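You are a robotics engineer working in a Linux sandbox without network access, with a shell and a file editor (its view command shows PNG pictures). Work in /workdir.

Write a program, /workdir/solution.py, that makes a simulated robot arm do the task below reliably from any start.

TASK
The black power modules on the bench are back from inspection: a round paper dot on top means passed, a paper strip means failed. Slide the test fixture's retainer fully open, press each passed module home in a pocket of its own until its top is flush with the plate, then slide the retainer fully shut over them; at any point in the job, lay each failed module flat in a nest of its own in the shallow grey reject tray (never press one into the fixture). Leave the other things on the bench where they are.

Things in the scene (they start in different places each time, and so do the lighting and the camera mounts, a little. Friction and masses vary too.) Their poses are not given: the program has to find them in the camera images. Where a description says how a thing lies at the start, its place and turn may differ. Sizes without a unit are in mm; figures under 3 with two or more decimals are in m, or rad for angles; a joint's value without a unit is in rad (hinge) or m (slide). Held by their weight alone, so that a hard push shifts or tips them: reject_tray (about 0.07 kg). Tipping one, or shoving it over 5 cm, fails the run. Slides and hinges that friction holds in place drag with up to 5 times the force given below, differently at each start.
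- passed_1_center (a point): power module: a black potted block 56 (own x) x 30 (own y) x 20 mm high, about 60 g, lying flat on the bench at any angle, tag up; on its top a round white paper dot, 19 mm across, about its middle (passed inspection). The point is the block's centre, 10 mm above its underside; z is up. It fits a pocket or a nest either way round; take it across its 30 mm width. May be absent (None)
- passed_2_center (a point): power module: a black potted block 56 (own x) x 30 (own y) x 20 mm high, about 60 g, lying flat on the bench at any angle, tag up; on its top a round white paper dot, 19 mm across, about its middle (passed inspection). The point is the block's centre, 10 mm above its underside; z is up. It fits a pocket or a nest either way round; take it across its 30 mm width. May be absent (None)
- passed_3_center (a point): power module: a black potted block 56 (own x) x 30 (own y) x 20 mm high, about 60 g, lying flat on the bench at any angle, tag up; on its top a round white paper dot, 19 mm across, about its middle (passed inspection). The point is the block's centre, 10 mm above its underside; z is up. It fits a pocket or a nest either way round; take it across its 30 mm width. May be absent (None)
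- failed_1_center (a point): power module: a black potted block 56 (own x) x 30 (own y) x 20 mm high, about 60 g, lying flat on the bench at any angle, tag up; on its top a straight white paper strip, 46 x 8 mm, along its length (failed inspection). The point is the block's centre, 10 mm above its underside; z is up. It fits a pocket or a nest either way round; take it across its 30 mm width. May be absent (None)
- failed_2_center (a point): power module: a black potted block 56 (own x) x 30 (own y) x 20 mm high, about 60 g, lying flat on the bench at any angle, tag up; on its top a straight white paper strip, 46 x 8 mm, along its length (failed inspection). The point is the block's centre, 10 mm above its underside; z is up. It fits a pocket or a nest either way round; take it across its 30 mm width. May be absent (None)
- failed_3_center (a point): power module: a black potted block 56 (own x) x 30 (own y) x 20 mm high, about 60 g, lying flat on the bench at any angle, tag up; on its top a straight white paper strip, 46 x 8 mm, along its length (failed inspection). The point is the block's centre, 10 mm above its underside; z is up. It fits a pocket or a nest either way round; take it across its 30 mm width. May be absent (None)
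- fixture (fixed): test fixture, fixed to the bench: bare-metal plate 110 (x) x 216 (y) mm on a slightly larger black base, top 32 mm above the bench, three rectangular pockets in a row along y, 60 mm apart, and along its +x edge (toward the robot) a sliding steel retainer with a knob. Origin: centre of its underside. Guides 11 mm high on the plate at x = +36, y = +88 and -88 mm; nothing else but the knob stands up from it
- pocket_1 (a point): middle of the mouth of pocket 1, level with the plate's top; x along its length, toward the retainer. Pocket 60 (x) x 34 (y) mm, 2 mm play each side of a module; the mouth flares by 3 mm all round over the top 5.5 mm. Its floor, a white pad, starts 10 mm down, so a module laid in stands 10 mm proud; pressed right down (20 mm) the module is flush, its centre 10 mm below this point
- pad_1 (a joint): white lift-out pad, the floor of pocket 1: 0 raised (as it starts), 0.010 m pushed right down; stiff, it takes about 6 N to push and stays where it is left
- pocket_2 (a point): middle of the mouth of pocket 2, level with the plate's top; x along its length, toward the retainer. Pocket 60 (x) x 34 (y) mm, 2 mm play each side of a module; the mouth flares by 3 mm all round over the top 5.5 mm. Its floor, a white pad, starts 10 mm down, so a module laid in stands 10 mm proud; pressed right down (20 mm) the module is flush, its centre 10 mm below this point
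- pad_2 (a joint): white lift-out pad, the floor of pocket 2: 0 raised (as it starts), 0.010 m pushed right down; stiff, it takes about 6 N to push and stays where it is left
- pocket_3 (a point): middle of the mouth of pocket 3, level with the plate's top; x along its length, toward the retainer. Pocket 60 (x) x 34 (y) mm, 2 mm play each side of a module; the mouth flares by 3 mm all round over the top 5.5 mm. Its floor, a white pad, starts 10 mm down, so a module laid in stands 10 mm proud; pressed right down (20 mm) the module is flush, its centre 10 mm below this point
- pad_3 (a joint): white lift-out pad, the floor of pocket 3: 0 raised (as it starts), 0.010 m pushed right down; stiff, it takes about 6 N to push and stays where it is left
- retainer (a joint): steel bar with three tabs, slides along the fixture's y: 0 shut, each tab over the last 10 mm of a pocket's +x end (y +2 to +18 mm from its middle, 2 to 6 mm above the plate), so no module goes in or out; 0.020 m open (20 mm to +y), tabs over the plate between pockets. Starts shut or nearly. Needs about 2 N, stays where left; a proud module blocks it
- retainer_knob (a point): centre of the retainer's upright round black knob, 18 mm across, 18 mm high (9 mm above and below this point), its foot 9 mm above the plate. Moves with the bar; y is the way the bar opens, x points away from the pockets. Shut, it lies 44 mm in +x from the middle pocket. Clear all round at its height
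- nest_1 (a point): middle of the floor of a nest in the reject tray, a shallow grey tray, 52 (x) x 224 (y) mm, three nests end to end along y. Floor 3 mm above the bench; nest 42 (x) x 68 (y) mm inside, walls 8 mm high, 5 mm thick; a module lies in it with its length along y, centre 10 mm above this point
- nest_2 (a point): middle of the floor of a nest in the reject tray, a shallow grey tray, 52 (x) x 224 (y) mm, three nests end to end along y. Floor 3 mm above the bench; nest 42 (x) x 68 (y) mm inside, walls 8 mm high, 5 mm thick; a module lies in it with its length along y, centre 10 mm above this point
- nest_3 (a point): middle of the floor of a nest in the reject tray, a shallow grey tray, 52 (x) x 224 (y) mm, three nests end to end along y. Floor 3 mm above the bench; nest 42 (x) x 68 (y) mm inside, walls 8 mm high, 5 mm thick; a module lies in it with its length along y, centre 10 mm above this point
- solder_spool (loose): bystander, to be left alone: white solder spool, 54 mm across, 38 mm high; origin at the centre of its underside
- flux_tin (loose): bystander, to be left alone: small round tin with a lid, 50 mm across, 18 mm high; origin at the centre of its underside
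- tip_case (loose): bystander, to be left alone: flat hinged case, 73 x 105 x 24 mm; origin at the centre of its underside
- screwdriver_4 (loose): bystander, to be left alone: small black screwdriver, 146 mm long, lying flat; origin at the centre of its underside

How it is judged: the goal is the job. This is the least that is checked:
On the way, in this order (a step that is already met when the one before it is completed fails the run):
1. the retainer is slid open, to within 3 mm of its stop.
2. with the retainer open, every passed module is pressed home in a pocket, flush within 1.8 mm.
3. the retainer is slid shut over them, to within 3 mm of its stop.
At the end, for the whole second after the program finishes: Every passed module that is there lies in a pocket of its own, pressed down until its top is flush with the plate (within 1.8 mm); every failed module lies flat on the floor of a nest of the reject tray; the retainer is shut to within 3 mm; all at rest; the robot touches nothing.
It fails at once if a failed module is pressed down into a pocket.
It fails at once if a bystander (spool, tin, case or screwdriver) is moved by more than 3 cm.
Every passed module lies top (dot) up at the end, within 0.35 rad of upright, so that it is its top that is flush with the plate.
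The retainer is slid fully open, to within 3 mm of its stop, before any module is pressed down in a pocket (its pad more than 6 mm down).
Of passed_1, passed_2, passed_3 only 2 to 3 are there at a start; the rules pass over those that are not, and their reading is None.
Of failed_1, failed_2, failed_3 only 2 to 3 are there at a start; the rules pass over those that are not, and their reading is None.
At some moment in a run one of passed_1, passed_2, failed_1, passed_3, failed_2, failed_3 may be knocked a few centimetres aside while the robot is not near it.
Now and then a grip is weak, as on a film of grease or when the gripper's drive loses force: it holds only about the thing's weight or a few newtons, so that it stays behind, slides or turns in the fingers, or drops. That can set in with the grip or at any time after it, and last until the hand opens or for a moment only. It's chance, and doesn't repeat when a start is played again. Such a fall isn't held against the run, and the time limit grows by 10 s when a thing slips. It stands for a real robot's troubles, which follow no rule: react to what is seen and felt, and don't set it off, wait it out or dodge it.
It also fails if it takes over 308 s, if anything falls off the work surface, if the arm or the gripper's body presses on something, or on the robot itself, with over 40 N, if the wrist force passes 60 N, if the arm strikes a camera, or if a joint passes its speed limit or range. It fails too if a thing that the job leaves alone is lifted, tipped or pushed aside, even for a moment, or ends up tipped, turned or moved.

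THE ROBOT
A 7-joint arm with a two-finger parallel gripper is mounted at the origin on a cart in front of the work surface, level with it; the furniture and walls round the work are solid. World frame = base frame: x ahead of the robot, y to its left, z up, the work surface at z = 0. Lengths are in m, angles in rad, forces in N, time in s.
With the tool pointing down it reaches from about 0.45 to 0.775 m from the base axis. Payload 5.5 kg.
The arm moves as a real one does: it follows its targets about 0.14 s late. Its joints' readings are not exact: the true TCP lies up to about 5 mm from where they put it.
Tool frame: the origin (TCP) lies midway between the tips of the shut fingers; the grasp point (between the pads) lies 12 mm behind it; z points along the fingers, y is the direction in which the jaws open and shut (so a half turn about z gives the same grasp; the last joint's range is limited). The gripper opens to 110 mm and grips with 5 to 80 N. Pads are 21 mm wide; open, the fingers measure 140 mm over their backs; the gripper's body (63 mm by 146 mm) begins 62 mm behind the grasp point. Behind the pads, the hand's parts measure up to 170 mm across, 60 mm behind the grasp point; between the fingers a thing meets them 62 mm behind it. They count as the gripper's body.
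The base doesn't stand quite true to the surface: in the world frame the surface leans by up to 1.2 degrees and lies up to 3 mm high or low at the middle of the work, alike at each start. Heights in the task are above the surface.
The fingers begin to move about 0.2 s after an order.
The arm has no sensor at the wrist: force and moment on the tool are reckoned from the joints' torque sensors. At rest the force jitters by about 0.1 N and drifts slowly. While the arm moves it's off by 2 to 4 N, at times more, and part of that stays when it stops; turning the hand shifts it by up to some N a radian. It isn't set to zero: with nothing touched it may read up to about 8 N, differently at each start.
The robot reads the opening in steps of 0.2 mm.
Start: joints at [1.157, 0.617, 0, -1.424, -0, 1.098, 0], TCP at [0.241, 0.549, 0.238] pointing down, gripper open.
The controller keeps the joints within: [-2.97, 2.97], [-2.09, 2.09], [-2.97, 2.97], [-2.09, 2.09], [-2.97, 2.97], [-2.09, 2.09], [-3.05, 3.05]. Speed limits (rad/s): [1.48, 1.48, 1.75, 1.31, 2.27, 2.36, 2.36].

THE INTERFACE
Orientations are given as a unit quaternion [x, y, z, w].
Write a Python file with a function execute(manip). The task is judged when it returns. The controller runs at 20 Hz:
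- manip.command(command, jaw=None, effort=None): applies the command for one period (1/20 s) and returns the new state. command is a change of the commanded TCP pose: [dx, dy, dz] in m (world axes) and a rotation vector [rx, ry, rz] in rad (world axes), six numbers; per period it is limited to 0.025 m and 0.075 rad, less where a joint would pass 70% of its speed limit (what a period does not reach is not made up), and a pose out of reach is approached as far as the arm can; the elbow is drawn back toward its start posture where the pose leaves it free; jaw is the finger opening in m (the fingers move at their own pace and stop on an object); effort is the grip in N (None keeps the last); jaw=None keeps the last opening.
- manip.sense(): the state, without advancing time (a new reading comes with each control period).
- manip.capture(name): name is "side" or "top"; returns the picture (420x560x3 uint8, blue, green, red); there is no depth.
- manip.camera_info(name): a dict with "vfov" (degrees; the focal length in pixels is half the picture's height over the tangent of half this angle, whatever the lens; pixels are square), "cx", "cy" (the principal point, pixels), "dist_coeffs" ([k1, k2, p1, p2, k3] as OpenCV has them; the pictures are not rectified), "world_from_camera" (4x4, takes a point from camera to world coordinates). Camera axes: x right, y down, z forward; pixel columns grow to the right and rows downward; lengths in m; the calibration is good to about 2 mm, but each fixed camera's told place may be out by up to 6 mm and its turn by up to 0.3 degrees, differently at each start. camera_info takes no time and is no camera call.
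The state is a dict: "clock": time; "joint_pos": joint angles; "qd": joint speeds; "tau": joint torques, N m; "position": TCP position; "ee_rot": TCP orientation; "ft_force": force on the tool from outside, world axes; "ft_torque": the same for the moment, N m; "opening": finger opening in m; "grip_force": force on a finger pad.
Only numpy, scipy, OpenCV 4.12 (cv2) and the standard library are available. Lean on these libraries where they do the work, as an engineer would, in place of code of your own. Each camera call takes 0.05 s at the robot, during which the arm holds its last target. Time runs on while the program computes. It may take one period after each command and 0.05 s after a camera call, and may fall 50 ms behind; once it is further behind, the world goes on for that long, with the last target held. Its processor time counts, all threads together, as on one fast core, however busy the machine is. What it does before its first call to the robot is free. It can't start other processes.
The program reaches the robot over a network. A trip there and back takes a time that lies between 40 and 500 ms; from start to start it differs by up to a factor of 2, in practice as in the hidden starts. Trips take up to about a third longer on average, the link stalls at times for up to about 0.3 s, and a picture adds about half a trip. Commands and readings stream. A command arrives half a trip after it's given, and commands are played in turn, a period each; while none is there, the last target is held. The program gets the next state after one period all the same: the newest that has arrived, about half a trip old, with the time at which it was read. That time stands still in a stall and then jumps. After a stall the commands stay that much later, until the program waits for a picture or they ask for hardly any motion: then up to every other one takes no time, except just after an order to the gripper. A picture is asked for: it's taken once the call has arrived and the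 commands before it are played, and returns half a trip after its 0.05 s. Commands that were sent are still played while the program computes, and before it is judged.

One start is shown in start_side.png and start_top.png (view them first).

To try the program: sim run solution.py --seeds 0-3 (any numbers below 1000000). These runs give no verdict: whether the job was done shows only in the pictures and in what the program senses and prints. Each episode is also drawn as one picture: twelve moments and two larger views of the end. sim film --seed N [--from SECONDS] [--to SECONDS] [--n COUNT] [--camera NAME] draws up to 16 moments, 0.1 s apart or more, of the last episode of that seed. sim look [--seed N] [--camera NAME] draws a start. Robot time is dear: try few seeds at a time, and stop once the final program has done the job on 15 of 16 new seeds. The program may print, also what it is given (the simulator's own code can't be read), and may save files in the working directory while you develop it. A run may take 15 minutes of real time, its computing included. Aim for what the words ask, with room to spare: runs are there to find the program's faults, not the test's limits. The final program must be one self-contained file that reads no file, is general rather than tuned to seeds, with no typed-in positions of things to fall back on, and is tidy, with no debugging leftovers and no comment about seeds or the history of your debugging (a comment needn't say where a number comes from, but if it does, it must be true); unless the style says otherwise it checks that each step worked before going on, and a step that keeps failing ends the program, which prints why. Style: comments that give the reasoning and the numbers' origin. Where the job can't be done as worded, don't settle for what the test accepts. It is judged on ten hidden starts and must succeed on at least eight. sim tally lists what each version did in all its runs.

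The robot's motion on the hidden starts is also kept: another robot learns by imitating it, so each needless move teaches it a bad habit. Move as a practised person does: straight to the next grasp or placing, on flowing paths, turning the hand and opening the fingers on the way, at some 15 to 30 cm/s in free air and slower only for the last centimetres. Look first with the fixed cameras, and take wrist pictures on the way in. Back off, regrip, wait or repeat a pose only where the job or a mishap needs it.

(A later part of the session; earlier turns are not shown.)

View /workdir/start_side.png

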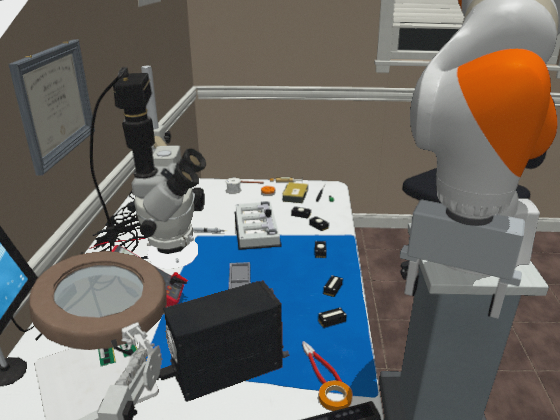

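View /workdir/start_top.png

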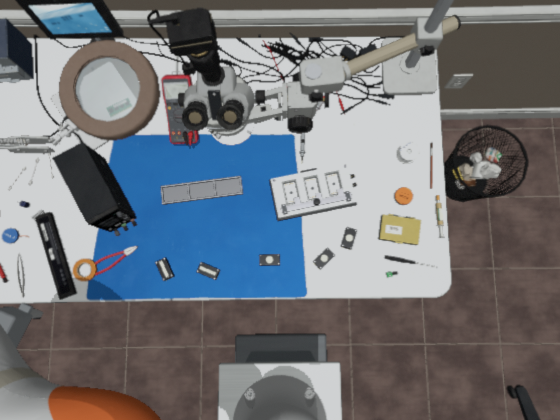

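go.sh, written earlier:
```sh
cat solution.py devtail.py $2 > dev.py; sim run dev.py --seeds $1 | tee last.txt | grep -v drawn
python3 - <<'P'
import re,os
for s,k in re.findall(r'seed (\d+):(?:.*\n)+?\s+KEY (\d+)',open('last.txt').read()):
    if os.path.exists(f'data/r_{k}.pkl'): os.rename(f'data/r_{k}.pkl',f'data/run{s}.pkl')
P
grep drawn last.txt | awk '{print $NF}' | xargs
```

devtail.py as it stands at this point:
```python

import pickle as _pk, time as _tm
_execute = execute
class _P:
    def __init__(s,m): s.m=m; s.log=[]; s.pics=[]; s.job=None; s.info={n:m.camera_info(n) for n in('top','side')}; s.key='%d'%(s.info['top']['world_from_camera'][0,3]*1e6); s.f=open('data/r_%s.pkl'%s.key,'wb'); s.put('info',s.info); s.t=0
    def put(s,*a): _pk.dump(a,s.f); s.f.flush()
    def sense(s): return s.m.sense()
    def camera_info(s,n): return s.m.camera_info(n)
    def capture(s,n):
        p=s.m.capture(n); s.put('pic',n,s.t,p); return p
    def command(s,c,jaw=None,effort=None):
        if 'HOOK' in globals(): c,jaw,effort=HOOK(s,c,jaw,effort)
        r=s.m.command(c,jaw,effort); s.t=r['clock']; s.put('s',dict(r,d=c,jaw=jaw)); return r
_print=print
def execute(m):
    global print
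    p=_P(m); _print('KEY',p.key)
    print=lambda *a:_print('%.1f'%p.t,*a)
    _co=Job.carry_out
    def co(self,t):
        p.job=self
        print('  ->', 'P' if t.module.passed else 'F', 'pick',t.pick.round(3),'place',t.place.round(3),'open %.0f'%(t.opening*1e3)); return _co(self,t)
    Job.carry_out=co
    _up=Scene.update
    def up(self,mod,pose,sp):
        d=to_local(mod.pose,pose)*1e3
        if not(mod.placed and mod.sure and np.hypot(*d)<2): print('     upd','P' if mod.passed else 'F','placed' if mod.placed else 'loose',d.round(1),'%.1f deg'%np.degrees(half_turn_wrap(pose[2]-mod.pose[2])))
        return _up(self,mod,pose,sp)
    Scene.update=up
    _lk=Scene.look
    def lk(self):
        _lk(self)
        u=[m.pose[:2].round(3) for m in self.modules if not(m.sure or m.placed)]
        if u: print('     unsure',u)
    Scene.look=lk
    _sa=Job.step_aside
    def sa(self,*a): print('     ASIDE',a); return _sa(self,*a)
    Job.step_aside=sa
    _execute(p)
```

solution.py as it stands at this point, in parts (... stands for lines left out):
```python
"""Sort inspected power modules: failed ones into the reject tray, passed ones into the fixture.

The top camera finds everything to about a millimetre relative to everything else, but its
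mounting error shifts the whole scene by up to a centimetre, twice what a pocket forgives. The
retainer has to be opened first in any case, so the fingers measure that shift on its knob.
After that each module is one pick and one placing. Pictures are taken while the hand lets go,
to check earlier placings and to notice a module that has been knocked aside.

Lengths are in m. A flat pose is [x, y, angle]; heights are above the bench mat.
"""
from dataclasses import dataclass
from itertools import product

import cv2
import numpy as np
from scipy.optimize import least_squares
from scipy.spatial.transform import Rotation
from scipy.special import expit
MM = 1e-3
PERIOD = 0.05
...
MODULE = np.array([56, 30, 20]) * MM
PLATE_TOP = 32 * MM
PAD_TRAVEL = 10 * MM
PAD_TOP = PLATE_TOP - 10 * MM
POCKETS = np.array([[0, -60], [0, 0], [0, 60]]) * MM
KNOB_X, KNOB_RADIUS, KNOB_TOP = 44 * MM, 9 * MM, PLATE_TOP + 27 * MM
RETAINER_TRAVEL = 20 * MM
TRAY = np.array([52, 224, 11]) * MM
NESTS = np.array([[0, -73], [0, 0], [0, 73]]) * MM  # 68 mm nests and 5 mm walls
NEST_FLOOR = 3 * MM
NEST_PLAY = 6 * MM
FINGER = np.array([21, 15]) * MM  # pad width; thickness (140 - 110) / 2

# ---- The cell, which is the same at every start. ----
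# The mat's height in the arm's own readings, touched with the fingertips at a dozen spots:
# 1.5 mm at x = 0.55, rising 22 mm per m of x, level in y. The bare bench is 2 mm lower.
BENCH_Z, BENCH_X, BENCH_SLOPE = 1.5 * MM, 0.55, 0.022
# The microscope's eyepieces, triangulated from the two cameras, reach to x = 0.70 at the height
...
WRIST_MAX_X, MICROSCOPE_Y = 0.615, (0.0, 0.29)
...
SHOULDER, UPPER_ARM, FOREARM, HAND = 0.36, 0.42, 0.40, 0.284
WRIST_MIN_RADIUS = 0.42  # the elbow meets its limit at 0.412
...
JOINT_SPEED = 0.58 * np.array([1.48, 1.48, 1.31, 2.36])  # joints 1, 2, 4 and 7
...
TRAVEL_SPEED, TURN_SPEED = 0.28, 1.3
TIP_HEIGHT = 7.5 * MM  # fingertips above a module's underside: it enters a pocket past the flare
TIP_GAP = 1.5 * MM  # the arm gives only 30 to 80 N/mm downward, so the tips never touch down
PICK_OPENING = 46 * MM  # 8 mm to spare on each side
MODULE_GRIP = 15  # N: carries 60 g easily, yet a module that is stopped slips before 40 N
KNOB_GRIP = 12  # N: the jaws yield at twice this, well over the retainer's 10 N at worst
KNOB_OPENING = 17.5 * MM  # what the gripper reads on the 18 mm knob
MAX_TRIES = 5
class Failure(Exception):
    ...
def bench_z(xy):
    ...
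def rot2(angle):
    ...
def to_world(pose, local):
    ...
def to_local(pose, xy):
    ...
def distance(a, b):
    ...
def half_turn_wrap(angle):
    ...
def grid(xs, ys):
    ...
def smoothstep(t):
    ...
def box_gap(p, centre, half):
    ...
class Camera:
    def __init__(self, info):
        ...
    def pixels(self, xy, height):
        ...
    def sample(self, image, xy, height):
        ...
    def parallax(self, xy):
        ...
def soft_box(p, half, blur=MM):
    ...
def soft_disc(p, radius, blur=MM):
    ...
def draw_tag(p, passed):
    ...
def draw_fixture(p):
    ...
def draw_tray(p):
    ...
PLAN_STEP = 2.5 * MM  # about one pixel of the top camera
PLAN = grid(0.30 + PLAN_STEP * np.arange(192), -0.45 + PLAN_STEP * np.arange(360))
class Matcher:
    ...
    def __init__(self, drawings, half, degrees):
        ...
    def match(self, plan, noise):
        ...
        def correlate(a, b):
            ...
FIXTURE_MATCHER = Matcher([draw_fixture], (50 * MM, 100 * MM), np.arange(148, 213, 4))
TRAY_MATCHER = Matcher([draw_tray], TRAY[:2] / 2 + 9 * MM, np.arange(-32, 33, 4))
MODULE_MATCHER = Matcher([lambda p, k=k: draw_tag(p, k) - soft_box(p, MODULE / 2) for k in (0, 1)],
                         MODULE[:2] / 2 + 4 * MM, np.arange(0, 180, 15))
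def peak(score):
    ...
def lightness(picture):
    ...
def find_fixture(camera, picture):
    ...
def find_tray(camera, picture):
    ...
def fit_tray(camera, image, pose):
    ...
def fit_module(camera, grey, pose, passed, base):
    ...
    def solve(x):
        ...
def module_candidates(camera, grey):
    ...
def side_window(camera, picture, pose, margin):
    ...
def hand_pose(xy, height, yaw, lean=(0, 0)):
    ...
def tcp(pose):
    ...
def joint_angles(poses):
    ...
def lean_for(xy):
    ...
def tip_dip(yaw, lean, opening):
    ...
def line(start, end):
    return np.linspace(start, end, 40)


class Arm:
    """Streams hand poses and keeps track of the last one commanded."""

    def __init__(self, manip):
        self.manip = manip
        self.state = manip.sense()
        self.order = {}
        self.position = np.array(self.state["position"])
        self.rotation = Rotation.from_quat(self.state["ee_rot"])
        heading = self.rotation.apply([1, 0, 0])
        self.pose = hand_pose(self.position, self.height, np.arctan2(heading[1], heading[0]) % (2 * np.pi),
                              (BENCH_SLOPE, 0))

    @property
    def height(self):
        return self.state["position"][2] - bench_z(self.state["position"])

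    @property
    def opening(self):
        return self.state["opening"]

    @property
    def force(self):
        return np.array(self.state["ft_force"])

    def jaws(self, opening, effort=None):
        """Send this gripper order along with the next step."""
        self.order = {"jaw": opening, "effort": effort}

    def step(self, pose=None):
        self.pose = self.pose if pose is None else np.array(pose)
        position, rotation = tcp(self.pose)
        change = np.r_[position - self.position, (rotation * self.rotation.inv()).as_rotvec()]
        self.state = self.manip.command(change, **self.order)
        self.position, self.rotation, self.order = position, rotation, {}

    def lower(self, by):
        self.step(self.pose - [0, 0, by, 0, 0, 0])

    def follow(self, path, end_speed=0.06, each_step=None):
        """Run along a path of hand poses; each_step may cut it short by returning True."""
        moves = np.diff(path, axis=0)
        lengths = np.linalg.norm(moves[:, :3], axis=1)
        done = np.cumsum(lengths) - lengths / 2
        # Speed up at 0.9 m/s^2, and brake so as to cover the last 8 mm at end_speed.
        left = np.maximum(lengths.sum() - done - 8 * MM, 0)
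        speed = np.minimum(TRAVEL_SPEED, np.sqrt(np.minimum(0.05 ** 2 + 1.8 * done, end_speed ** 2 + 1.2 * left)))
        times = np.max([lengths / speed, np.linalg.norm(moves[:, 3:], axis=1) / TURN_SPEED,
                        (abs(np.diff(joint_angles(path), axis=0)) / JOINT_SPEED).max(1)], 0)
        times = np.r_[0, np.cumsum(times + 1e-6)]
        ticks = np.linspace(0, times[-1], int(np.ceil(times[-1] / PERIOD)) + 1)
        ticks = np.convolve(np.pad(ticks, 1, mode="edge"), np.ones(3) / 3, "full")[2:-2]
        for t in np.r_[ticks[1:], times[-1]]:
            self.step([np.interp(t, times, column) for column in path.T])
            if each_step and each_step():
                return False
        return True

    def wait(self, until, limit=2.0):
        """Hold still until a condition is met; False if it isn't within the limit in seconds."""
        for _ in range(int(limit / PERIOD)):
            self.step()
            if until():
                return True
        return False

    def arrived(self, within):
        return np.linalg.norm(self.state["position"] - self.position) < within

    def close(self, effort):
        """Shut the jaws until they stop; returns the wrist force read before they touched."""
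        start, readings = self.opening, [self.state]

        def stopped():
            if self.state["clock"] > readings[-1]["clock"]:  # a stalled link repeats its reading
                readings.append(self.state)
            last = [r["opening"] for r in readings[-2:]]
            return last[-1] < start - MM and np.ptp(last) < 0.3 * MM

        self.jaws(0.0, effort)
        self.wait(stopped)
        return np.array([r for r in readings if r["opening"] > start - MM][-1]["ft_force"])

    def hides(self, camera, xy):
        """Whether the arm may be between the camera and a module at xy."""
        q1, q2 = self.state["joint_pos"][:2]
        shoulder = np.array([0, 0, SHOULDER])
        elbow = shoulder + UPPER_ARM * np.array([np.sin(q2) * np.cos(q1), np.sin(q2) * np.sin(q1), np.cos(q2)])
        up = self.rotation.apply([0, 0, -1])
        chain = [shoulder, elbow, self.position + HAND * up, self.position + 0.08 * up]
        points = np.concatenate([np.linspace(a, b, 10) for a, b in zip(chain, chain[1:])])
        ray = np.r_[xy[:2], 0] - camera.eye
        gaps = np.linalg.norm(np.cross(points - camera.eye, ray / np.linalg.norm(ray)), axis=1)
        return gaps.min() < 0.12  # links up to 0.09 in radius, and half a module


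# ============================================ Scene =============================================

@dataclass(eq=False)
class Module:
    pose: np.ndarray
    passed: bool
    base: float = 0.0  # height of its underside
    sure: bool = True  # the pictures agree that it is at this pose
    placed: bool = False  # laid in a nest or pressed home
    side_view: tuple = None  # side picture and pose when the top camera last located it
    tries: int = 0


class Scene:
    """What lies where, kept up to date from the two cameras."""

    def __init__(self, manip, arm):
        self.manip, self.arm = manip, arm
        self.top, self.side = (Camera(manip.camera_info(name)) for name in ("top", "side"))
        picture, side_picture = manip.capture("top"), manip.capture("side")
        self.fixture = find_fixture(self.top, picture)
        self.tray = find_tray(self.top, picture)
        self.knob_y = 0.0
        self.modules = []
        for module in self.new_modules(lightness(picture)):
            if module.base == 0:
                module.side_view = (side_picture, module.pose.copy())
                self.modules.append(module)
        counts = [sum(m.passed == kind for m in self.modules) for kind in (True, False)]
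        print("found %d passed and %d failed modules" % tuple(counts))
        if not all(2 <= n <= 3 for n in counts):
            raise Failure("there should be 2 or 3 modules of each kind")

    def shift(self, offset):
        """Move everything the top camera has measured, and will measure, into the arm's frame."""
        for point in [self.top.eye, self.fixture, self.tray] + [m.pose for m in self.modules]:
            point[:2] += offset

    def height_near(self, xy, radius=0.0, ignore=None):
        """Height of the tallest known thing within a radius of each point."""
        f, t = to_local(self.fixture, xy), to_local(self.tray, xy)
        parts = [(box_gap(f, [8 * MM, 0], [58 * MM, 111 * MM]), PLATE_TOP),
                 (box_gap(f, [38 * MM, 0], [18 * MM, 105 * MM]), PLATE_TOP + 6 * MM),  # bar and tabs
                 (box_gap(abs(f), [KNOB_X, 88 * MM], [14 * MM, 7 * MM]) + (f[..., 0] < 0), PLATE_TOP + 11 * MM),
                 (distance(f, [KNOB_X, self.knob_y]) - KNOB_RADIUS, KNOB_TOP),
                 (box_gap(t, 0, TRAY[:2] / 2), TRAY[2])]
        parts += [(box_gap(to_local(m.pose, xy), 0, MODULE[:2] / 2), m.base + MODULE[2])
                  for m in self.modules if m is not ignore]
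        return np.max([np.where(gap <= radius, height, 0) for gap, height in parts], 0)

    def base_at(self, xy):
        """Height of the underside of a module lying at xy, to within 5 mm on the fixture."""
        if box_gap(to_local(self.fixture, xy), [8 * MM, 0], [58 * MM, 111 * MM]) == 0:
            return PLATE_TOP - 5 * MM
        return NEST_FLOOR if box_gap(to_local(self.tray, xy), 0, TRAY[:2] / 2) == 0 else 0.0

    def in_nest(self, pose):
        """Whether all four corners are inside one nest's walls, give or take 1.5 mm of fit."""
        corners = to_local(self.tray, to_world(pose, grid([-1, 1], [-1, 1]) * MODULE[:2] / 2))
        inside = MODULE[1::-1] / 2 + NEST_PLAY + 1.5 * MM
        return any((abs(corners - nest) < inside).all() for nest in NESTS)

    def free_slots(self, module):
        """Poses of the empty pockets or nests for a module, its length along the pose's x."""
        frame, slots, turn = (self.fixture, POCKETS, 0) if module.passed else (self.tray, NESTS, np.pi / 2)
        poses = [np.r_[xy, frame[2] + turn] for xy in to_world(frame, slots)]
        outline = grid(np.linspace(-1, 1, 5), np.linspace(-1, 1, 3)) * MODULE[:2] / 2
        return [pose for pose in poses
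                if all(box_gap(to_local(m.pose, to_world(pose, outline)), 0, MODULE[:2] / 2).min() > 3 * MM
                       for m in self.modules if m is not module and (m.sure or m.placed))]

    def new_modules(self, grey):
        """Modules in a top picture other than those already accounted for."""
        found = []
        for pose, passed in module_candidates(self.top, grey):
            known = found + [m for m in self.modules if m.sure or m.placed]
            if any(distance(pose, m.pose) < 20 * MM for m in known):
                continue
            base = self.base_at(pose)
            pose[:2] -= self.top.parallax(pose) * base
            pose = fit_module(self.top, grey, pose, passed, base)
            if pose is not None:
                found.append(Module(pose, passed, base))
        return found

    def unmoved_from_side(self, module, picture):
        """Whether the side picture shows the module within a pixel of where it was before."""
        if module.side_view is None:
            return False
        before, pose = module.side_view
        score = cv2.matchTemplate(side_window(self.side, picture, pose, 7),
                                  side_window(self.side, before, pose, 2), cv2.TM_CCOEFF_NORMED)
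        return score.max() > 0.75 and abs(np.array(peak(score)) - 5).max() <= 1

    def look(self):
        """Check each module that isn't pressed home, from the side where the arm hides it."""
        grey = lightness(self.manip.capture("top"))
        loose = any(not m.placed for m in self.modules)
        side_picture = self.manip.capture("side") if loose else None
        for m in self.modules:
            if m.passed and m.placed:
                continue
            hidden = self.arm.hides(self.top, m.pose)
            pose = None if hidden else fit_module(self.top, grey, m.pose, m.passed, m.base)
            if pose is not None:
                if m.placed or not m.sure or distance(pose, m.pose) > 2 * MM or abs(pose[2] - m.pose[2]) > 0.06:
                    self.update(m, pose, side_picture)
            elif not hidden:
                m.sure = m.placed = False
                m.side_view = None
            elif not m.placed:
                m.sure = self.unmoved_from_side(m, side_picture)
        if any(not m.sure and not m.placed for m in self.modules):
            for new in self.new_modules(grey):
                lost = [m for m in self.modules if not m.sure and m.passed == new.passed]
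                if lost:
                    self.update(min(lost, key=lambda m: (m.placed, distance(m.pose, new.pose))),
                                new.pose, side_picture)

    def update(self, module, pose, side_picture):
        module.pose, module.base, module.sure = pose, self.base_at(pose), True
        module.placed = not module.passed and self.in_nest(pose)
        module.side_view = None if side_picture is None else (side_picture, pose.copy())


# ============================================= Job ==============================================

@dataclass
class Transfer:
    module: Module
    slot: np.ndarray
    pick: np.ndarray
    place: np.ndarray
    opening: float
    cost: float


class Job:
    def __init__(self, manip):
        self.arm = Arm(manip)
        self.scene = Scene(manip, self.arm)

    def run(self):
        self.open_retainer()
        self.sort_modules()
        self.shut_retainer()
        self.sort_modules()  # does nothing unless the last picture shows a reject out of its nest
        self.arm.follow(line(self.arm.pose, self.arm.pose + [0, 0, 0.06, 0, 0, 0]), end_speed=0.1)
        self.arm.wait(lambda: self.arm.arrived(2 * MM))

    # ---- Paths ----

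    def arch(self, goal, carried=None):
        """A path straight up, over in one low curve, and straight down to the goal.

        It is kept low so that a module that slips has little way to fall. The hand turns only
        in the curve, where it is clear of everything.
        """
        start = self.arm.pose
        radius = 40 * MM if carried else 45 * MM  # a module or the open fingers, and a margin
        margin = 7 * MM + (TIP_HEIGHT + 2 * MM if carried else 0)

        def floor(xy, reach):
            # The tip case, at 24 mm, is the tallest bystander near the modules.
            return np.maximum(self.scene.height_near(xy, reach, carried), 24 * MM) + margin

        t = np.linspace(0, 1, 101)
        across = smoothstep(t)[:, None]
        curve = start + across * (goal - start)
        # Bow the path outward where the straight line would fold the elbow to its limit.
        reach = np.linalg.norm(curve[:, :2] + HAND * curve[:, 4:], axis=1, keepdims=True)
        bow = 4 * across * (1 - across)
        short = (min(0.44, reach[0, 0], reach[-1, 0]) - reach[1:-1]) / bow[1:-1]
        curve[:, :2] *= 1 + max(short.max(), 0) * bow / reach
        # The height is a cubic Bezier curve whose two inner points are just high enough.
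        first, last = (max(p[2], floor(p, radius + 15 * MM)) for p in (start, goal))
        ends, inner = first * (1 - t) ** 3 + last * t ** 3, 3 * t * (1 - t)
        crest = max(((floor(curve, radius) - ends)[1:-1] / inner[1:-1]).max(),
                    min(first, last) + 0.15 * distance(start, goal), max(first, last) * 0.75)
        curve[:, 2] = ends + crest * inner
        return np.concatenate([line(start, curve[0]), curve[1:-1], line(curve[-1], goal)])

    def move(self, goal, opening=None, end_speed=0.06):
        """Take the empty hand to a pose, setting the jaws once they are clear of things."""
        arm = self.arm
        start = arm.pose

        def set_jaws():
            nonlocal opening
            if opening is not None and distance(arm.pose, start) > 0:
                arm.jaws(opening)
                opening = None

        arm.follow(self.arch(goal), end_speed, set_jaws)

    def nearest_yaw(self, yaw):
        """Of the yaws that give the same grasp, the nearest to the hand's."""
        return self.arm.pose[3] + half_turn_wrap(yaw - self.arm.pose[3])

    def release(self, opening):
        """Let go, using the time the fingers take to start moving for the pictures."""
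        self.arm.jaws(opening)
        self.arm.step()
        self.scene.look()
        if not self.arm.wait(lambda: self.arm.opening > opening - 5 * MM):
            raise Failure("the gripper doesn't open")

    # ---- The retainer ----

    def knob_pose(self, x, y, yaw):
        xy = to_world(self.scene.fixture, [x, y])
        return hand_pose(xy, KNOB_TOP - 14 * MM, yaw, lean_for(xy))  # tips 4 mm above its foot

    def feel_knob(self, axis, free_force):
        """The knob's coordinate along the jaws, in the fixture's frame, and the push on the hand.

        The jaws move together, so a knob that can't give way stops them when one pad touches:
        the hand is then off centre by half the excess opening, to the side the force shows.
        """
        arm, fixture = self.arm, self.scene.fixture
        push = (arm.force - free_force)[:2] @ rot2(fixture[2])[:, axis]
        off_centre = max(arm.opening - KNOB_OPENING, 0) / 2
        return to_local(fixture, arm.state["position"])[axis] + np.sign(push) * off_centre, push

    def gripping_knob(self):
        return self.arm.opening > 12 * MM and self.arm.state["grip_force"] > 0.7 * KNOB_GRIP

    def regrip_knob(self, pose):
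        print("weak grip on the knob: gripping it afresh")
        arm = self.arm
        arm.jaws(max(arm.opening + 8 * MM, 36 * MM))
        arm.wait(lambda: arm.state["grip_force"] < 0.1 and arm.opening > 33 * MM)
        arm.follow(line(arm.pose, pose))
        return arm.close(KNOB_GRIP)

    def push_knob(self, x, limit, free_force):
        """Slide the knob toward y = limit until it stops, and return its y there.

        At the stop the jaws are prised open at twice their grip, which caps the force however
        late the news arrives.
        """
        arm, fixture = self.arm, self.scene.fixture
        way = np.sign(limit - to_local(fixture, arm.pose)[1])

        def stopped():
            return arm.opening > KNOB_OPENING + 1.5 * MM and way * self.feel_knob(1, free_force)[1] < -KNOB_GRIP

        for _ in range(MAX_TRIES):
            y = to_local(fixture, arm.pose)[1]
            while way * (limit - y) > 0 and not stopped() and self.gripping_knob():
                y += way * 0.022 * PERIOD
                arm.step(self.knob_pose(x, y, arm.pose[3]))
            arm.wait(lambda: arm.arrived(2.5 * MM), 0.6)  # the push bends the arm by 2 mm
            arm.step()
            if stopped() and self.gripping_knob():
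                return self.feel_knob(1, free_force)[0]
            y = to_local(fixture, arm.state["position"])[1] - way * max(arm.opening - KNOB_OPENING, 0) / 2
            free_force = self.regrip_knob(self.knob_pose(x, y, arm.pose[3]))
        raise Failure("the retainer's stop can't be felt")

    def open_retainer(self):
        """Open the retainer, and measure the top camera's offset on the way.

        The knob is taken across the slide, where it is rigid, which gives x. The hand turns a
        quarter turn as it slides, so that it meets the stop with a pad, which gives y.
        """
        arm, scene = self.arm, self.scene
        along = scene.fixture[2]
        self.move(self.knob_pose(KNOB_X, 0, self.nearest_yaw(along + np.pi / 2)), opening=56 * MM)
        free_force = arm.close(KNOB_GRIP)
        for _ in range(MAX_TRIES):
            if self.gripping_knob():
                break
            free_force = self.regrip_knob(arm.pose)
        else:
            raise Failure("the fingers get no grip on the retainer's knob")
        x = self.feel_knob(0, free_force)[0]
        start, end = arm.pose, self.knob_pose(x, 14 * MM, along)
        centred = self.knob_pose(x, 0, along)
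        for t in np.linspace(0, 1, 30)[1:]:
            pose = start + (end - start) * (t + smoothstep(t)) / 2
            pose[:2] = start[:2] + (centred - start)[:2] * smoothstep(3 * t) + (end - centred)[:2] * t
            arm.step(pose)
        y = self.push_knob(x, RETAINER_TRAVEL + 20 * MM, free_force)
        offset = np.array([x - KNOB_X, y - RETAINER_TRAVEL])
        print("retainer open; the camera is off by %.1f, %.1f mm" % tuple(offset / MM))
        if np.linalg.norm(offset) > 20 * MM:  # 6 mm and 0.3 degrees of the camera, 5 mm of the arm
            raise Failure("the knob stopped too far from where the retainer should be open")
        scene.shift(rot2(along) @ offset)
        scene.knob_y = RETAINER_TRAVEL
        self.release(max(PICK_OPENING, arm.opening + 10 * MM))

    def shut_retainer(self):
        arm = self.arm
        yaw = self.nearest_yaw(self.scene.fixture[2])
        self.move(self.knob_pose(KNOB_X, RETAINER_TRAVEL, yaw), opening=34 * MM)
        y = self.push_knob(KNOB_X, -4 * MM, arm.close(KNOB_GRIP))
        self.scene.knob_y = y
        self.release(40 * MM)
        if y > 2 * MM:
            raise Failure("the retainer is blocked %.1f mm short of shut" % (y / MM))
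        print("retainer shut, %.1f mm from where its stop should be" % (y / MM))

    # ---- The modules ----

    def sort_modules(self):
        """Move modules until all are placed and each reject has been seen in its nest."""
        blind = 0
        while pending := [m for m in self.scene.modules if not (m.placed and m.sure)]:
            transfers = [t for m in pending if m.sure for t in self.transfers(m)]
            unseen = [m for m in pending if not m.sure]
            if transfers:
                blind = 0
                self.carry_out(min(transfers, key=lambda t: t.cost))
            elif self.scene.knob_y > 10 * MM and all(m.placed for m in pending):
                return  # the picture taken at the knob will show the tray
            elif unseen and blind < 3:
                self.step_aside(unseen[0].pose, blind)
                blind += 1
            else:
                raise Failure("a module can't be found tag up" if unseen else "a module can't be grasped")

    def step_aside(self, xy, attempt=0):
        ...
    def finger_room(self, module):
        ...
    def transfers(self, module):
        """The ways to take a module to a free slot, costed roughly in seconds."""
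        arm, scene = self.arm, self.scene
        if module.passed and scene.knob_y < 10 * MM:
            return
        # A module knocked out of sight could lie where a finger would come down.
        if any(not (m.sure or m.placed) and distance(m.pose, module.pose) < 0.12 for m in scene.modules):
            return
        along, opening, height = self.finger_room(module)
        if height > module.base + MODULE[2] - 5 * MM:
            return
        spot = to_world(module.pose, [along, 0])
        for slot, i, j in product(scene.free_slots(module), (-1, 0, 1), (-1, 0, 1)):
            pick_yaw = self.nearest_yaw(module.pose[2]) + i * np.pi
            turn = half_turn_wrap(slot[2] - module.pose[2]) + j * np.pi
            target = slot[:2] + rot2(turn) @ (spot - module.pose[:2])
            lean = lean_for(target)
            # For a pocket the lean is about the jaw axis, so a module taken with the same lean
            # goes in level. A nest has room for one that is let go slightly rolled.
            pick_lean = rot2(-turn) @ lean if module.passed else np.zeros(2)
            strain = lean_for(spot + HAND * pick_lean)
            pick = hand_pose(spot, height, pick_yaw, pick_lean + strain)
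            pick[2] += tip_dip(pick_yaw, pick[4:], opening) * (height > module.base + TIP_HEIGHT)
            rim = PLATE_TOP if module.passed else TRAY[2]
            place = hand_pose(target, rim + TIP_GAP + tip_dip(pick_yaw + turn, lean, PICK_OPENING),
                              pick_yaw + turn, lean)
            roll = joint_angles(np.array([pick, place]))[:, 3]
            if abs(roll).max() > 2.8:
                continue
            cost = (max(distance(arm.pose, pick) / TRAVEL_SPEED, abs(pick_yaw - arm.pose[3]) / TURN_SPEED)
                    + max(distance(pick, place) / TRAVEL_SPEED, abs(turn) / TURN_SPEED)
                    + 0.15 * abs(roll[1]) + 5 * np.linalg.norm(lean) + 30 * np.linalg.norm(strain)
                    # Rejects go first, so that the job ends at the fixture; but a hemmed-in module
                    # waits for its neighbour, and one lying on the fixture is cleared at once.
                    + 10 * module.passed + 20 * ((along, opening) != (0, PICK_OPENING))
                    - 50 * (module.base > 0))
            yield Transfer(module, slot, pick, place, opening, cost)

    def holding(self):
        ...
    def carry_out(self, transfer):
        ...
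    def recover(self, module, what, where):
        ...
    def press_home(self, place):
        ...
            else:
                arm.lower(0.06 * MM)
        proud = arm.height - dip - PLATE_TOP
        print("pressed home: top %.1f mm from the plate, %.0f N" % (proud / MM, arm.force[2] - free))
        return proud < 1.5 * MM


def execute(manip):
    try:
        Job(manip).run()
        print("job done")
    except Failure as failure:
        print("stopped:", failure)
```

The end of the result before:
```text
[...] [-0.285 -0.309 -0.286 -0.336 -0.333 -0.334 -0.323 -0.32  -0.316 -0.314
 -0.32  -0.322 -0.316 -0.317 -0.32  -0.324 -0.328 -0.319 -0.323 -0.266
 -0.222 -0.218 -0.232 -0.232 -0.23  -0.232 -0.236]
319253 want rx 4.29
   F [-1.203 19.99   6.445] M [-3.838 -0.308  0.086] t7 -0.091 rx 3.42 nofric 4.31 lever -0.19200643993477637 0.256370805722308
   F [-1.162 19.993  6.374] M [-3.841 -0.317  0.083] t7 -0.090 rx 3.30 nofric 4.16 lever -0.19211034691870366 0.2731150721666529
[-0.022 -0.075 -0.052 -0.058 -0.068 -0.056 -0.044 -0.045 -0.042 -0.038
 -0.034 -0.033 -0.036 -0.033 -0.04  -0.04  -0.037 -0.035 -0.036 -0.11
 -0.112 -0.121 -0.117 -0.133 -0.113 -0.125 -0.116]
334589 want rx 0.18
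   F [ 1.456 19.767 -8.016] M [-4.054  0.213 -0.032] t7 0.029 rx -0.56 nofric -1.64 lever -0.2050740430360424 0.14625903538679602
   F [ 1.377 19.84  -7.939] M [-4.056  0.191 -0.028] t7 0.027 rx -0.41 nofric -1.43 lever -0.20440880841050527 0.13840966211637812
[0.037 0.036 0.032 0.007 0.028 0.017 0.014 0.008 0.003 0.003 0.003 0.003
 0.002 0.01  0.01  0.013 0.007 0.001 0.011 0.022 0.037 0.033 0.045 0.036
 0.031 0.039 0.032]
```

```bash
cd /workdir; python3 - <<'E'
s=open('solution.py').read()
def between(a,b,new):
    global s
    i=s.index(a); j=s.index(b,i); s=s[:i]+new+s[j:]
def rep(a,b):
    global s
    assert s.count(a)==1,(a,s.count(a)); s=s.replace(a,b)

rep('''retainer has to be opened first in any case, so the fingers measure that shift on its knob.
After that each module is one pick and one placing. Pictures are taken while the hand lets go,
to check earlier placings and to notice a module that has been knocked aside.''','''retainer has to be opened first in any case, so the fingers feel that shift on its knob, and the
rejects, seen where the hand left them, refine it. Each module is one pick and one placing.
Pictures are taken while the hand waits for its fingers anyway: they check earlier placings and
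show a module that has been knocked aside.''')

between("    def close(self, effort):","    def hides(",'''    def close(self, effort, meanwhile=None):
        """Shut the jaws until they stop; meanwhile() gets the 0.2 s before they start to move."""
        start, readings = self.opening, [self.state]

        def stopped():
            if self.state["clock"] > readings[-1]["clock"]:  # a stalled link repeats its reading
                readings.append(self.state)
            last = [r["opening"] for r in readings[-2:]]
            return last[-1] < start - MM and np.ptp(last) < 0.3 * MM

        self.jaws(0.0, effort)
        self.step()
        if meanwhile:
            meanwhile()
        self.wait(stopped)

    def mean_wrench(self, periods=3):
        """Force and moment on the tool, averaged while the arm holds still."""
        readings = []
        for _ in range(periods):
            self.step()
            readings.append(np.r_[self.state["ft_force"], self.state["ft_torque"]])
        return np.mean(readings, 0)

''')
rep('''    tries: int = 0
''','''    laid_at: np.ndarray = None  # where the hand let a reject go, until it has been seen there
    askew: bool = False  # felt to stand too high in its pocket
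    tries: int = 0
''')
rep('''        self.knob_y = 0.0
''','''        self.knob_y = 0.0
        self.sightings = 0
''')
between("    def in_nest(self","    def new_modules(",'''    def slots(self, module):
        """Poses of the pockets or nests for a module, its length along the pose's x."""
        frame, slots, turn = (self.fixture, POCKETS, 0) if module.passed else (self.tray, NESTS, np.pi / 2)
        return [np.r_[xy, frame[2] + turn] for xy in to_world(frame, slots)]

    def slot_holding(self, module):
        """The slot whose walls enclose all four corners, give or take 1.5 mm of fit; or None."""
        corners = to_world(module.pose, grid([-1, 1], [-1, 1]) * MODULE[:2] / 2)
        inside = MODULE[:2] / 2 + (POCKET_PLAY if module.passed else NEST_PLAY) + 1.5 * MM
        return next((slot for slot in self.slots(module) if (abs(to_local(slot, corners)) < inside).all()), None)

    def is_free(self, slot, module):
        outline = to_world(slot, grid(np.linspace(-1, 1, 5), np.linspace(-1, 1, 3)) * MODULE[:2] / 2)
        return all(box_gap(to_local(m.pose, outline), 0, MODULE[:2] / 2).min() > 3 * MM
                   for m in self.modules if m is not module and (m.sure or m.placed))

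''')
rep("NEST_PLAY = 6 * MM\n","NEST_PLAY, POCKET_PLAY = 6 * MM, 2 * MM\n")
between("    def look(self):","# ============================================= Job",'''    def look(self):
        """Check each module that isn't pressed home, from the side where the arm hides it."""
        grey = lightness(self.manip.capture("top"))
        loose = [m for m in self.modules if not m.placed]
        side_picture = self.manip.capture("side") if loose else None
        self.check_rejects(grey)
        for m in loose:
            if self.arm.hides(self.top, m.pose):
                m.sure = self.unmoved_from_side(m, side_picture)
                continue
            pose = fit_module(self.top, grey, m.pose, m.passed, m.base)
            if pose is None:
                m.sure, m.side_view = False, None
            # The first picture, free of the arm's shadow, is trusted unless the module has moved.
            elif not m.sure or distance(pose, m.pose) > 3 * MM or abs(pose[2] - m.pose[2]) > 0.08:
                self.update(m, pose, side_picture)
        if any(not m.sure and not m.placed for m in self.modules):
            for new in self.new_modules(grey):
                lost = [m for m in self.modules if not m.sure and m.passed == new.passed]
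                if lost:
                    self.update(min(lost, key=lambda m: (m.placed, distance(m.pose, new.pose))),
                                new.pose, side_picture)

    def glance_at_tray(self):
        """Take a top picture if it would show a reject not yet seen in its nest."""
        if any(m.placed and not m.sure and not self.arm.hides(self.top, m.pose) for m in self.modules):
            self.check_rejects(lightness(self.manip.capture("top")))

    def check_rejects(self, grey):
        for m in self.modules:
            if m.placed and not m.passed and not self.arm.hides(self.top, m.pose):
                pose = fit_module(self.top, grey, m.pose, m.passed, m.base)
                if pose is None:
                    m.sure = m.placed = False
                else:
                    self.update(m, pose, None)

    def update(self, module, pose, side_picture):
        module.pose, module.base, module.sure = pose, self.base_at(pose), True
        module.placed = not module.passed and self.slot_holding(module) is not None
        module.side_view = None if side_picture is None else (side_picture, pose.copy())
        if module.laid_at is not None:
            # Across its width the jaws had centred it, so what it seems off by is the camera's
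            # error. Each sighting counts twice as much as the knob's estimate.
            error = to_local(module.laid_at, pose)
            if np.linalg.norm(error) < 10 * MM:
                self.sightings += 1
                self.shift(-rot2(module.laid_at[2])[:, 1] * error[1] / (self.sightings + 0.5))
            module.laid_at = None


''')
between("@dataclass\nclass Transfer","class Job:",'''@dataclass
class Transfer:
    module: Module
    slot: int
    pick: np.ndarray
    turn: float
    opening: float
    cost: float


''')
between("    def knob_pose(","    # ---- The modules",'''    def knob_pose(self, y, yaw):
        xy = to_world(self.scene.fixture, [KNOB_X, y])
        return hand_pose(xy, KNOB_TOP - 14 * MM, yaw, lean_for(xy))  # tips 4 mm above its foot

    def slide_knob(self, start, limit, opening):
        """Grip the knob and slide it toward y = limit until it stops; returns its y there.

        The jaws close along the slide. At the stop they are prised open at twice their grip,
        which caps the force however late the news arrives, and as they move together the knob
        is then half the excess opening behind the hand's middle.
        """
        arm, fixture = self.arm, self.scene.fixture
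        yaw, way = self.nearest_yaw(fixture[2]), np.sign(limit - start)
        self.move(self.knob_pose(start, yaw), opening)
        y = start
        for _ in range(MAX_TRIES):
            free = arm.force

            def firm():
                return arm.opening > 12 * MM and arm.state["grip_force"] > 0.5 * KNOB_GRIP

            def stopped():
                resistance = -way * (arm.force - free)[:2] @ rot2(fixture[2])[:, 1]
                return arm.opening > KNOB_OPENING + MM and resistance > 1.3 * KNOB_GRIP

            arm.close(KNOB_GRIP)
            while way * (limit - y) > 0 and firm() and not stopped():
                y += way * 0.022 * PERIOD
                arm.step(self.knob_pose(y, yaw))
            arm.wait(lambda: abs(arm.state["qd"]).max() < 0.004, 1.0)
            y = to_local(fixture, arm.state["position"])[1] - way * max(arm.opening - KNOB_OPENING, 0) / 2
            if firm() and stopped():
                return y
            print("the knob slipped or its stop wasn't felt: gripping it afresh")
            arm.jaws(opening)
            arm.wait(lambda: arm.opening > opening - 5 * MM)
            arm.follow(line(arm.pose, self.knob_pose(y, yaw)))
        raise Failure("the retainer can't be slid to its stop")

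    def open_retainer(self):
        """Open the retainer, and measure the top camera's offset on the way.

        The stop gives y. The push against it gives x: its moment about the tool's axis says
        where along the pad the knob bears, to about 2 mm. The arm stands still while the jaws
        let go, so the change in the wrench is free of the sensors' bias.
        """
        arm, scene = self.arm, self.scene
        y = self.slide_knob(0, RETAINER_TRAVEL + 22 * MM, opening=56 * MM)
        pushing = arm.mean_wrench()
        pad, hand = arm.opening / 2, to_local(scene.fixture, arm.state["position"])
        scene.knob_y = RETAINER_TRAVEL
        self.release(max(PICK_OPENING, arm.opening + 14 * MM))
        wrench = pushing - arm.mean_wrench(2)
        fx, fy = wrench[:2] @ rot2(scene.fixture[2])
        moment = wrench[3:] @ Rotation.from_quat(arm.state["ee_rot"]).apply([0, 0, -1])
        offset = np.array([hand[0] + (moment - pad * fx) / fy - KNOB_X, y - RETAINER_TRAVEL])
        print("   DBG fx %.2f fy %.2f m %.3f pad %.1f fric %.2f" % (fx, fy, moment, pad / MM, -pad * fx / fy / MM))
        print("retainer open; the camera is off by %.1f, %.1f mm" % tuple(offset / MM))
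        if np.linalg.norm(offset) > 20 * MM:  # 6 mm and 0.3 degrees of the camera, 5 mm of the arm
            raise Failure("the knob stopped too far from where the retainer should be open")
        scene.shift(rot2(scene.fixture[2]) @ offset)

    def shut_retainer(self):
        y = self.scene.knob_y = self.slide_knob(RETAINER_TRAVEL, -4 * MM, opening=34 * MM)
        self.release(40 * MM)
        if y > 2 * MM:
            raise Failure("the retainer is blocked %.1f mm short of shut" % (y / MM))
        print("retainer shut, %.1f mm from where its stop should be" % (y / MM))

''')
between("            transfers = [t for m in pending","            elif self.scene.knob_y",'''            seated = [m for m in pending if m.passed and m.sure and not m.askew
                      and self.scene.slot_holding(m) is not None]
            transfers = [t for m in pending if m.sure for t in self.transfers(m)]
            unseen = [m for m in pending if not m.sure]
            if seated:
                self.press_fallen(seated[0])
            elif transfers:
                blind = 0
                self.carry_out(min(transfers, key=lambda t: t.cost))
''')
between("        for slot, i, j in product(scene.free","def execute(manip)",'''        for (index, slot), i, j in product(enumerate(scene.slots(module)), (-1, 0, 1), (-1, 0, 1)):
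            pick_yaw = self.nearest_yaw(module.pose[2]) + i * np.pi
            turn = half_turn_wrap(slot[2] - module.pose[2]) + j * np.pi
            if max(abs(pick_yaw - arm.pose[3]), abs(turn)) > np.pi or not scene.is_free(slot, module):
                continue
            # For a pocket the lean is about the jaw axis, so a module taken with the same lean
            # goes in level. A nest has room for one that is let go slightly rolled.
            lean = rot2(-turn) @ lean_for(slot) if module.passed else np.zeros(2)
            strain = lean_for(spot + HAND * lean)
            pick = hand_pose(spot, height, pick_yaw, lean + strain)
            pick[2] += tip_dip(pick_yaw, pick[4:], opening) * (height > module.base + TIP_HEIGHT)
            place = self.place_pose(module, pick, slot, turn)
            roll = joint_angles(np.array([pick, place]))[:, 3]
            if abs(roll).max() > 2.8:
                continue
            cost = (max(distance(arm.pose, pick) / TRAVEL_SPEED, abs(pick_yaw - arm.pose[3]) / TURN_SPEED)
                    + max(distance(pick, place) / TRAVEL_SPEED, abs(turn) / TURN_SPEED)
                    + 0.15 * abs(roll[1]) + 5 * np.linalg.norm(place[4:]) + 30 * np.linalg.norm(strain)
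                    # Rejects go first, so that the job ends at the fixture; but a hemmed-in module
                    # waits for its neighbour, and one lying on the fixture is cleared at once.
                    + 10 * module.passed + 20 * ((along, opening) != (0, PICK_OPENING))
                    - 50 * (module.base > 0))
            yield Transfer(module, index, pick, turn, opening, cost)

    @staticmethod
    def place_pose(module, pick, slot, turn):
        """The hand pose that has the module over the middle of the slot, tips just above its rim."""
        along = to_local(module.pose, pick)[0]
        xy = to_world(np.r_[slot[:2], module.pose[2] + turn], [along, 0])
        yaw, lean = pick[3] + turn, lean_for(slot)
        rim = PLATE_TOP if module.passed else TRAY[2]
        return hand_pose(xy, rim + TIP_GAP + tip_dip(yaw, lean, PICK_OPENING), yaw, lean)

    def holding(self):
        return abs(self.arm.opening - MODULE[1]) < 3 * MM

    @staticmethod
    def count_try(module):
        module.tries += 1
        if module.tries > MAX_TRIES:
            raise Failure("the same module has gone wrong %d times" % MAX_TRIES)

    def carry_out(self, transfer):
        arm, scene, module = self.arm, self.scene, transfer.module
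        self.count_try(module)
        module.askew = False
        self.move(transfer.pick, transfer.opening)
        arm.close(MODULE_GRIP, scene.glance_at_tray)
        if not self.holding():
            return self.recover(module, "the jaws closed to %.1f mm" % (arm.opening / MM))
        slot = scene.slots(module)[transfer.slot]
        place = self.place_pose(module, transfer.pick, slot, transfer.turn)
        if not arm.follow(self.arch(place, carried=module), 0.04, lambda: not self.holding()):
            return self.recover(module, "the module slipped out")
        module.pose, module.side_view = slot, None
        if module.passed:
            arm.jaws(38 * MM)
            arm.wait(lambda: arm.opening > 34 * MM)
            arm.follow(line(arm.pose, self.gauge_pose(place, place[3])))
            self.press_home(module)
        else:
            module.base, module.sure, module.placed = NEST_FLOOR, False, True
            module.laid_at = slot.copy()
            self.release(PICK_OPENING)

    def recover(self, module, what):
        """Find a module again after a mishap; it is most likely where it was or under the hand."""
        print(what + ": looking for it")
        arm, spot = self.arm, np.array(self.arm.state["position"][:2])
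        module.sure = module.placed = False
        if arm.opening > 27 * MM or arm.state["grip_force"] > 1:
            opening = max(arm.opening + 8 * MM, 40 * MM)
            arm.jaws(opening)
            arm.wait(lambda: arm.opening > opening - 4 * MM)
        else:
            self.scene.look()
        if not module.sure:
            module.pose[:2], module.side_view = spot, None
            self.step_aside(spot)

    @staticmethod
    def gauge_pose(xy, yaw):
        """Fingertips 2.5 mm above the top of a module that lies on its raised pad."""
        lean = lean_for(xy)
        return hand_pose(xy, PAD_TOP + MODULE[2] + 2.5 * MM + tip_dip(yaw, lean, 0), yaw, lean)

    def press_fallen(self, module):
        """Press a passed module that was found lying in a pocket."""
        self.count_try(module)
        module.pose = self.scene.slot_holding(module)
        self.move(self.gauge_pose(module.pose, self.nearest_yaw(module.pose[2])), 42 * MM)
        self.press_home(module)

    def press_home(self, module):
        """From the gauge pose, shut the fingers and press the module flush with their tips."""
        arm = self.arm
        # Shutting them here is a check as well: a module that rests on the rim stands higher and
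        # stops them. Pressing that one would be a hard collision.
        arm.close(MODULE_GRIP)
        if arm.opening > 3 * MM:
            module.askew = True
            return self.recover(module, "the module stands too high in its pocket")
        flush = arm.pose[2] - 2.5 * MM - PAD_TRAVEL
        free, untouched, brake = arm.force[2], arm.height, flush
        # The pad gives way at a steady 6 to 30 N, so most of the stroke can be brisk. It ends
        # early if the first touch, which is 10 mm above the stop, comes sooner than expected.
        while arm.pose[2] > brake + 0.01 * MM:
            arm.lower(min(0.75 * MM, arm.pose[2] - brake))
            if arm.force[2] - free < 3:
                untouched = arm.height
            else:
                brake = max(flush, untouched - PAD_TRAVEL - MM)
        drag = max(arm.force[2] - free, 0)
        print("   DBG untouched %.2f drag %.1f" % ((untouched - flush) / MM, drag))
        # Creep onto the stop until the force rises. The arm gives 1 mm for about 45 N here, so
        # keeping the target within 0.45 mm of where the drag bends it bounds the extra force.
        for _ in range(int(4 / PERIOD)):
            if arm.force[2] - free > drag + 5 and arm.height < brake + MM or arm.height < flush - 2 * MM:
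                break
            lead = drag / 45 * MM + 0.45 * MM - (arm.height - arm.pose[2])
            arm.lower(np.clip(lead, 0, 0.07 * MM))
        proud, force = arm.height - flush, arm.force[2] - free
        if abs(proud) > 1.2 * MM or force < 4:
            return self.recover(module, "the press ended %.1f mm from flush at %.0f N" % (proud / MM, force))
        print("pressed home: %.1f mm from flush at %.0f N" % (proud / MM, force))
        module.base, module.sure, module.placed = PAD_TOP - PAD_TRAVEL, True, True
        self.scene.look()


''')
open('solution.py','w').write(s)
s=open('devtail.py').read()
s=s.replace("'place',t.place.round(3)","'slot',t.slot,'turn %.2f'%t.turn").replace("        d=to_local(mod.pose,pose)*1e3\n","        d=to_local(mod.pose,pose)*1e3\n        if mod.laid_at is not None: print('     sighting',(to_local(mod.laid_at,pose)*1e3).round(1),'across in fixture x %.1f'%(to_local(mod.laid_at,pose)[1]*1e3*np.sign(rot2(mod.laid_at[2])[:,1]@rot2(self.fixture[2])[:,0])),'%.1f deg'%np.degrees(half_turn_wrap(pose[2]-mod.pose[2])))\n").replace("if not(mod.placed and mod.sure and np.hypot(*d)<2)","elif not(mod.placed and mod.sure and np.hypot(*d)<2)").replace("    p=_P(m);","    np.set_printoptions(suppress=True); p=_P(m);")
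open('devtail.py','w').write(s)
E
bash go.sh 1,3,6,9
```

```text
seed 1: ran (40.36 s, 0.1 s of it while the program computed)
  peaks (forces smoothed over 0.04 s; joint_speed as a share of its limit): {'wrist_N': 29.5, 'joint_speed': 0.56}
  printed:
    KEY 333479
    0.0 found 2 passed and 3 failed modules
    7.5    DBG fx 2.46 fy -24.68 m 0.059 pad 13.7 fric 1.37
    7.5 retainer open; the camera is off by -1.1, 10.6 mm
    7.5   -> F pick [0.45  0.023 0.008 3.775 0.    0.   ] slot 0 turn 0.88 open 46
    11.2   -> F pick [0.487 0.296 0.008 3.802 0.    0.   ] slot 1 turn 0.85 open 46
    12.8      sighting [3.8 4.1] across in fixture x 4.1 -0.2 deg
    15.1   -> F pick [ 0.43  -0.114  0.008  5.045  0.     0.   ] slot 2 turn -0.39 open 46
    17.0      sighting [0.9 1.5] across in fixture x 1.5 1.2 deg
    20.0   -> P pick [0.381 0.194 0.008 2.782 0.    0.   ] slot 0 turn 0.54 open 46
    22.0      sighting [-2.4  0.3] across in fixture x 0.3 1.0 deg
    26.4    DBG untouched 10.16 drag 10.6
    27.4 pressed home: -0.3 mm from flush at 17 N
    27.4   -> P pick [ 0.467 -0.243  0.008  1.872  0.     0.   ] slot 1 turn 1.44 open 46
    33.7    DBG untouched 10.17 drag 11.2
    34.5 pressed home: -0.1 mm from flush at 17 N
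    38.3 retainer shut, -1.6 mm from where its stop should be
    39.0 job done
seed 3: ran (32.78 s, 0.18 s of it while the program computed)
  peaks (forces smoothed over 0.04 s; joint_speed as a share of its limit): {'wrist_N': 26.84, 'joint_speed': 0.56}
  printed:
    KEY 334589
    0.0 found 2 passed and 2 failed modules
    6.9    DBG fx 0.07 fy -24.13 m -0.005 pad 13.2 fric 0.04
    6.9 retainer open; the camera is off by 0.3, -3.2 mm
    6.9   -> F pick [ 0.405 -0.16   0.008  3.449  0.     0.   ] slot 0 turn 1.06 open 46
    10.7   -> F pick [0.435 0.023 0.008 5.    0.    0.   ] slot 1 turn -0.49 open 46
    12.1      sighting [1.3 2. ] across in fixture x 2.0 -0.1 deg
    14.5   -> P pick [0.481 0.231 0.008 4.181 0.    0.   ] slot 0 turn -1.01 open 46
    15.8      sighting [0.7 0.6] across in fixture x 0.6 2.3 deg
    20.1    DBG untouched 10.04 drag 12.9
    21.0 pressed home: -0.3 mm from flush at 18 N
    21.0   -> P pick [0.472 0.104 0.008 3.008 0.    0.   ] slot 1 turn 0.17 open 46
    26.8    DBG untouched 10.16 drag 11.9
    27.6 pressed home: -0.2 mm from flush at 18 N
    30.7 retainer shut, -1.0 mm from where its stop should be
    31.4 job done
seed 6: ran (40.9 s, 0.34 s of it while the program computed)
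  peaks (forces smoothed over 0.04 s; joint_speed as a share of its limit): {'wrist_N': 25.33, 'joint_speed': 0.56}
  printed:
    KEY 317394
    0.0 found 2 passed and 2 failed modules
    6.8    DBG fx -1.74 fy -24.00 m 0.080 pad 18.3 fric -1.33
    6.8 retainer open; the camera is off by -4.7, -0.8 mm
    6.8   -> F pick [0.48  0.105 0.008 3.607 0.    0.   ] slot 2 turn 1.00 open 46
    10.4   -> F pick [ 0.41  -0.195  0.008  3.058  0.     0.   ] slot 1 turn 1.55 open 46
    12.2      sighting [ 0.9 -3.3] across in fixture x -3.3 1.5 deg
    15.2   -> P pick [ 0.494  0.319  0.008  3.779 -0.117 -0.096] slot 0 turn -0.68 open 46
    17.4      sighting [-0.3 -2.4] across in fixture x -2.4 0.2 deg
    21.3    DBG untouched 10.03 drag 11.5
    24.2 pressed home: -0.7 mm from flush at 17 N
    24.2      unsure [array([0.451, 0.19 ])]
    24.2      ASIDE (array([0.45079108, 0.18975963, 1.65601031]), 0)
    26.6      upd P loose [ 60.4 -21.5] 0.2 deg
    26.6   -> P pick [ 0.467  0.252  0.008  1.659 -0.017  0.127] slot 2 turn 1.44 open 46
    33.7    DBG untouched 9.90 drag 13.5
    35.3 pressed home: -0.7 mm from flush at 20 N
    38.8 retainer shut, -0.6 mm from where its stop should be
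    39.5 job done
seed 9: ran (51.65 s, 0.17 s of it while the program computed)
  peaks (forces smoothed over 0.04 s; joint_speed as a share of its limit): {'wrist_N': 30.66, 'joint_speed': 0.57}
  printed:
    KEY 307280
    0.0 found 2 passed and 3 failed modules
    7.4    DBG fx 2.70 fy -23.20 m -0.198 pad 14.0 fric 1.63
    7.4 retainer open; the camera is off by 10.1, 3.5 mm
    7.4   -> F pick [ 0.437 -0.187  0.008  2.576  0.     0.   ] slot 0 turn -0.75 open 46
    11.2   -> F pick [0.464 0.122 0.008 1.139 0.    0.   ] slot 1 turn 0.68 open 46
    14.5   -> F pick [0.446 0.009 0.008 3.188 0.    0.   ] slot 2 turn -1.37 open 46
    18.6      sighting [-5.7  3.9] across in fixture x 3.9 1.3 deg
    18.9   -> P pick [ 0.457 -0.124  0.008  2.724  0.     0.   ] slot 0 turn 0.53 open 46
    20.8      sighting [-5.6  1.3] across in fixture x 1.3 1.6 deg
    20.8      sighting [5.2 1.4] across in fixture x 1.4 -2.1 deg
    24.5    DBG untouched 10.61 drag 12.3
    25.3 pressed home: -0.1 mm from flush at 18 N
    25.3      unsure [array([0.552, 0.128])]
    25.3   -> P pick [0.46  0.28  0.008 1.609 0.    0.   ] slot 1 turn 1.64 open 46
    33.0    DBG untouched 10.51 drag 13.3
    33.8 pressed home: -0.0 mm from flush at 19 N
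    33.8      unsure [array([0.552, 0.128])]
    33.8      ASIDE (array([0.55226581, 0.12829499, 1.78437061]), 0)
    35.3      unsure [array([0.552, 0.128])]
    35.3      ASIDE (array([0.55226581, 0.12829499, 1.78437061]), 1)
    37.1      unsure [array([0.552, 0.128])]
    37.1      ASIDE (array([0.55226581, 0.12829499, 1.78437061]), 2)
    41.0      upd F loose [1.9 1.8] 1.5 deg
    41.0      upd F loose [14.8  4.5] -0.6 deg
    41.0   -> F pick [0.529 0.202 0.012 1.837 0.    0.   ] slot 2 turn -0.02 open 46
    49.3      sighting [-0.   0.2] across in fixture x 0.2 0.6 deg
    49.6 retainer shut, -0.2 mm from where its stop should be
    50.3 job done
4 run
/workdir/pics/film_29_1.png /workdir/pics/film_29_3.png /workdir/pics/film_29_6.png /workdir/pics/film_29_9.png
```

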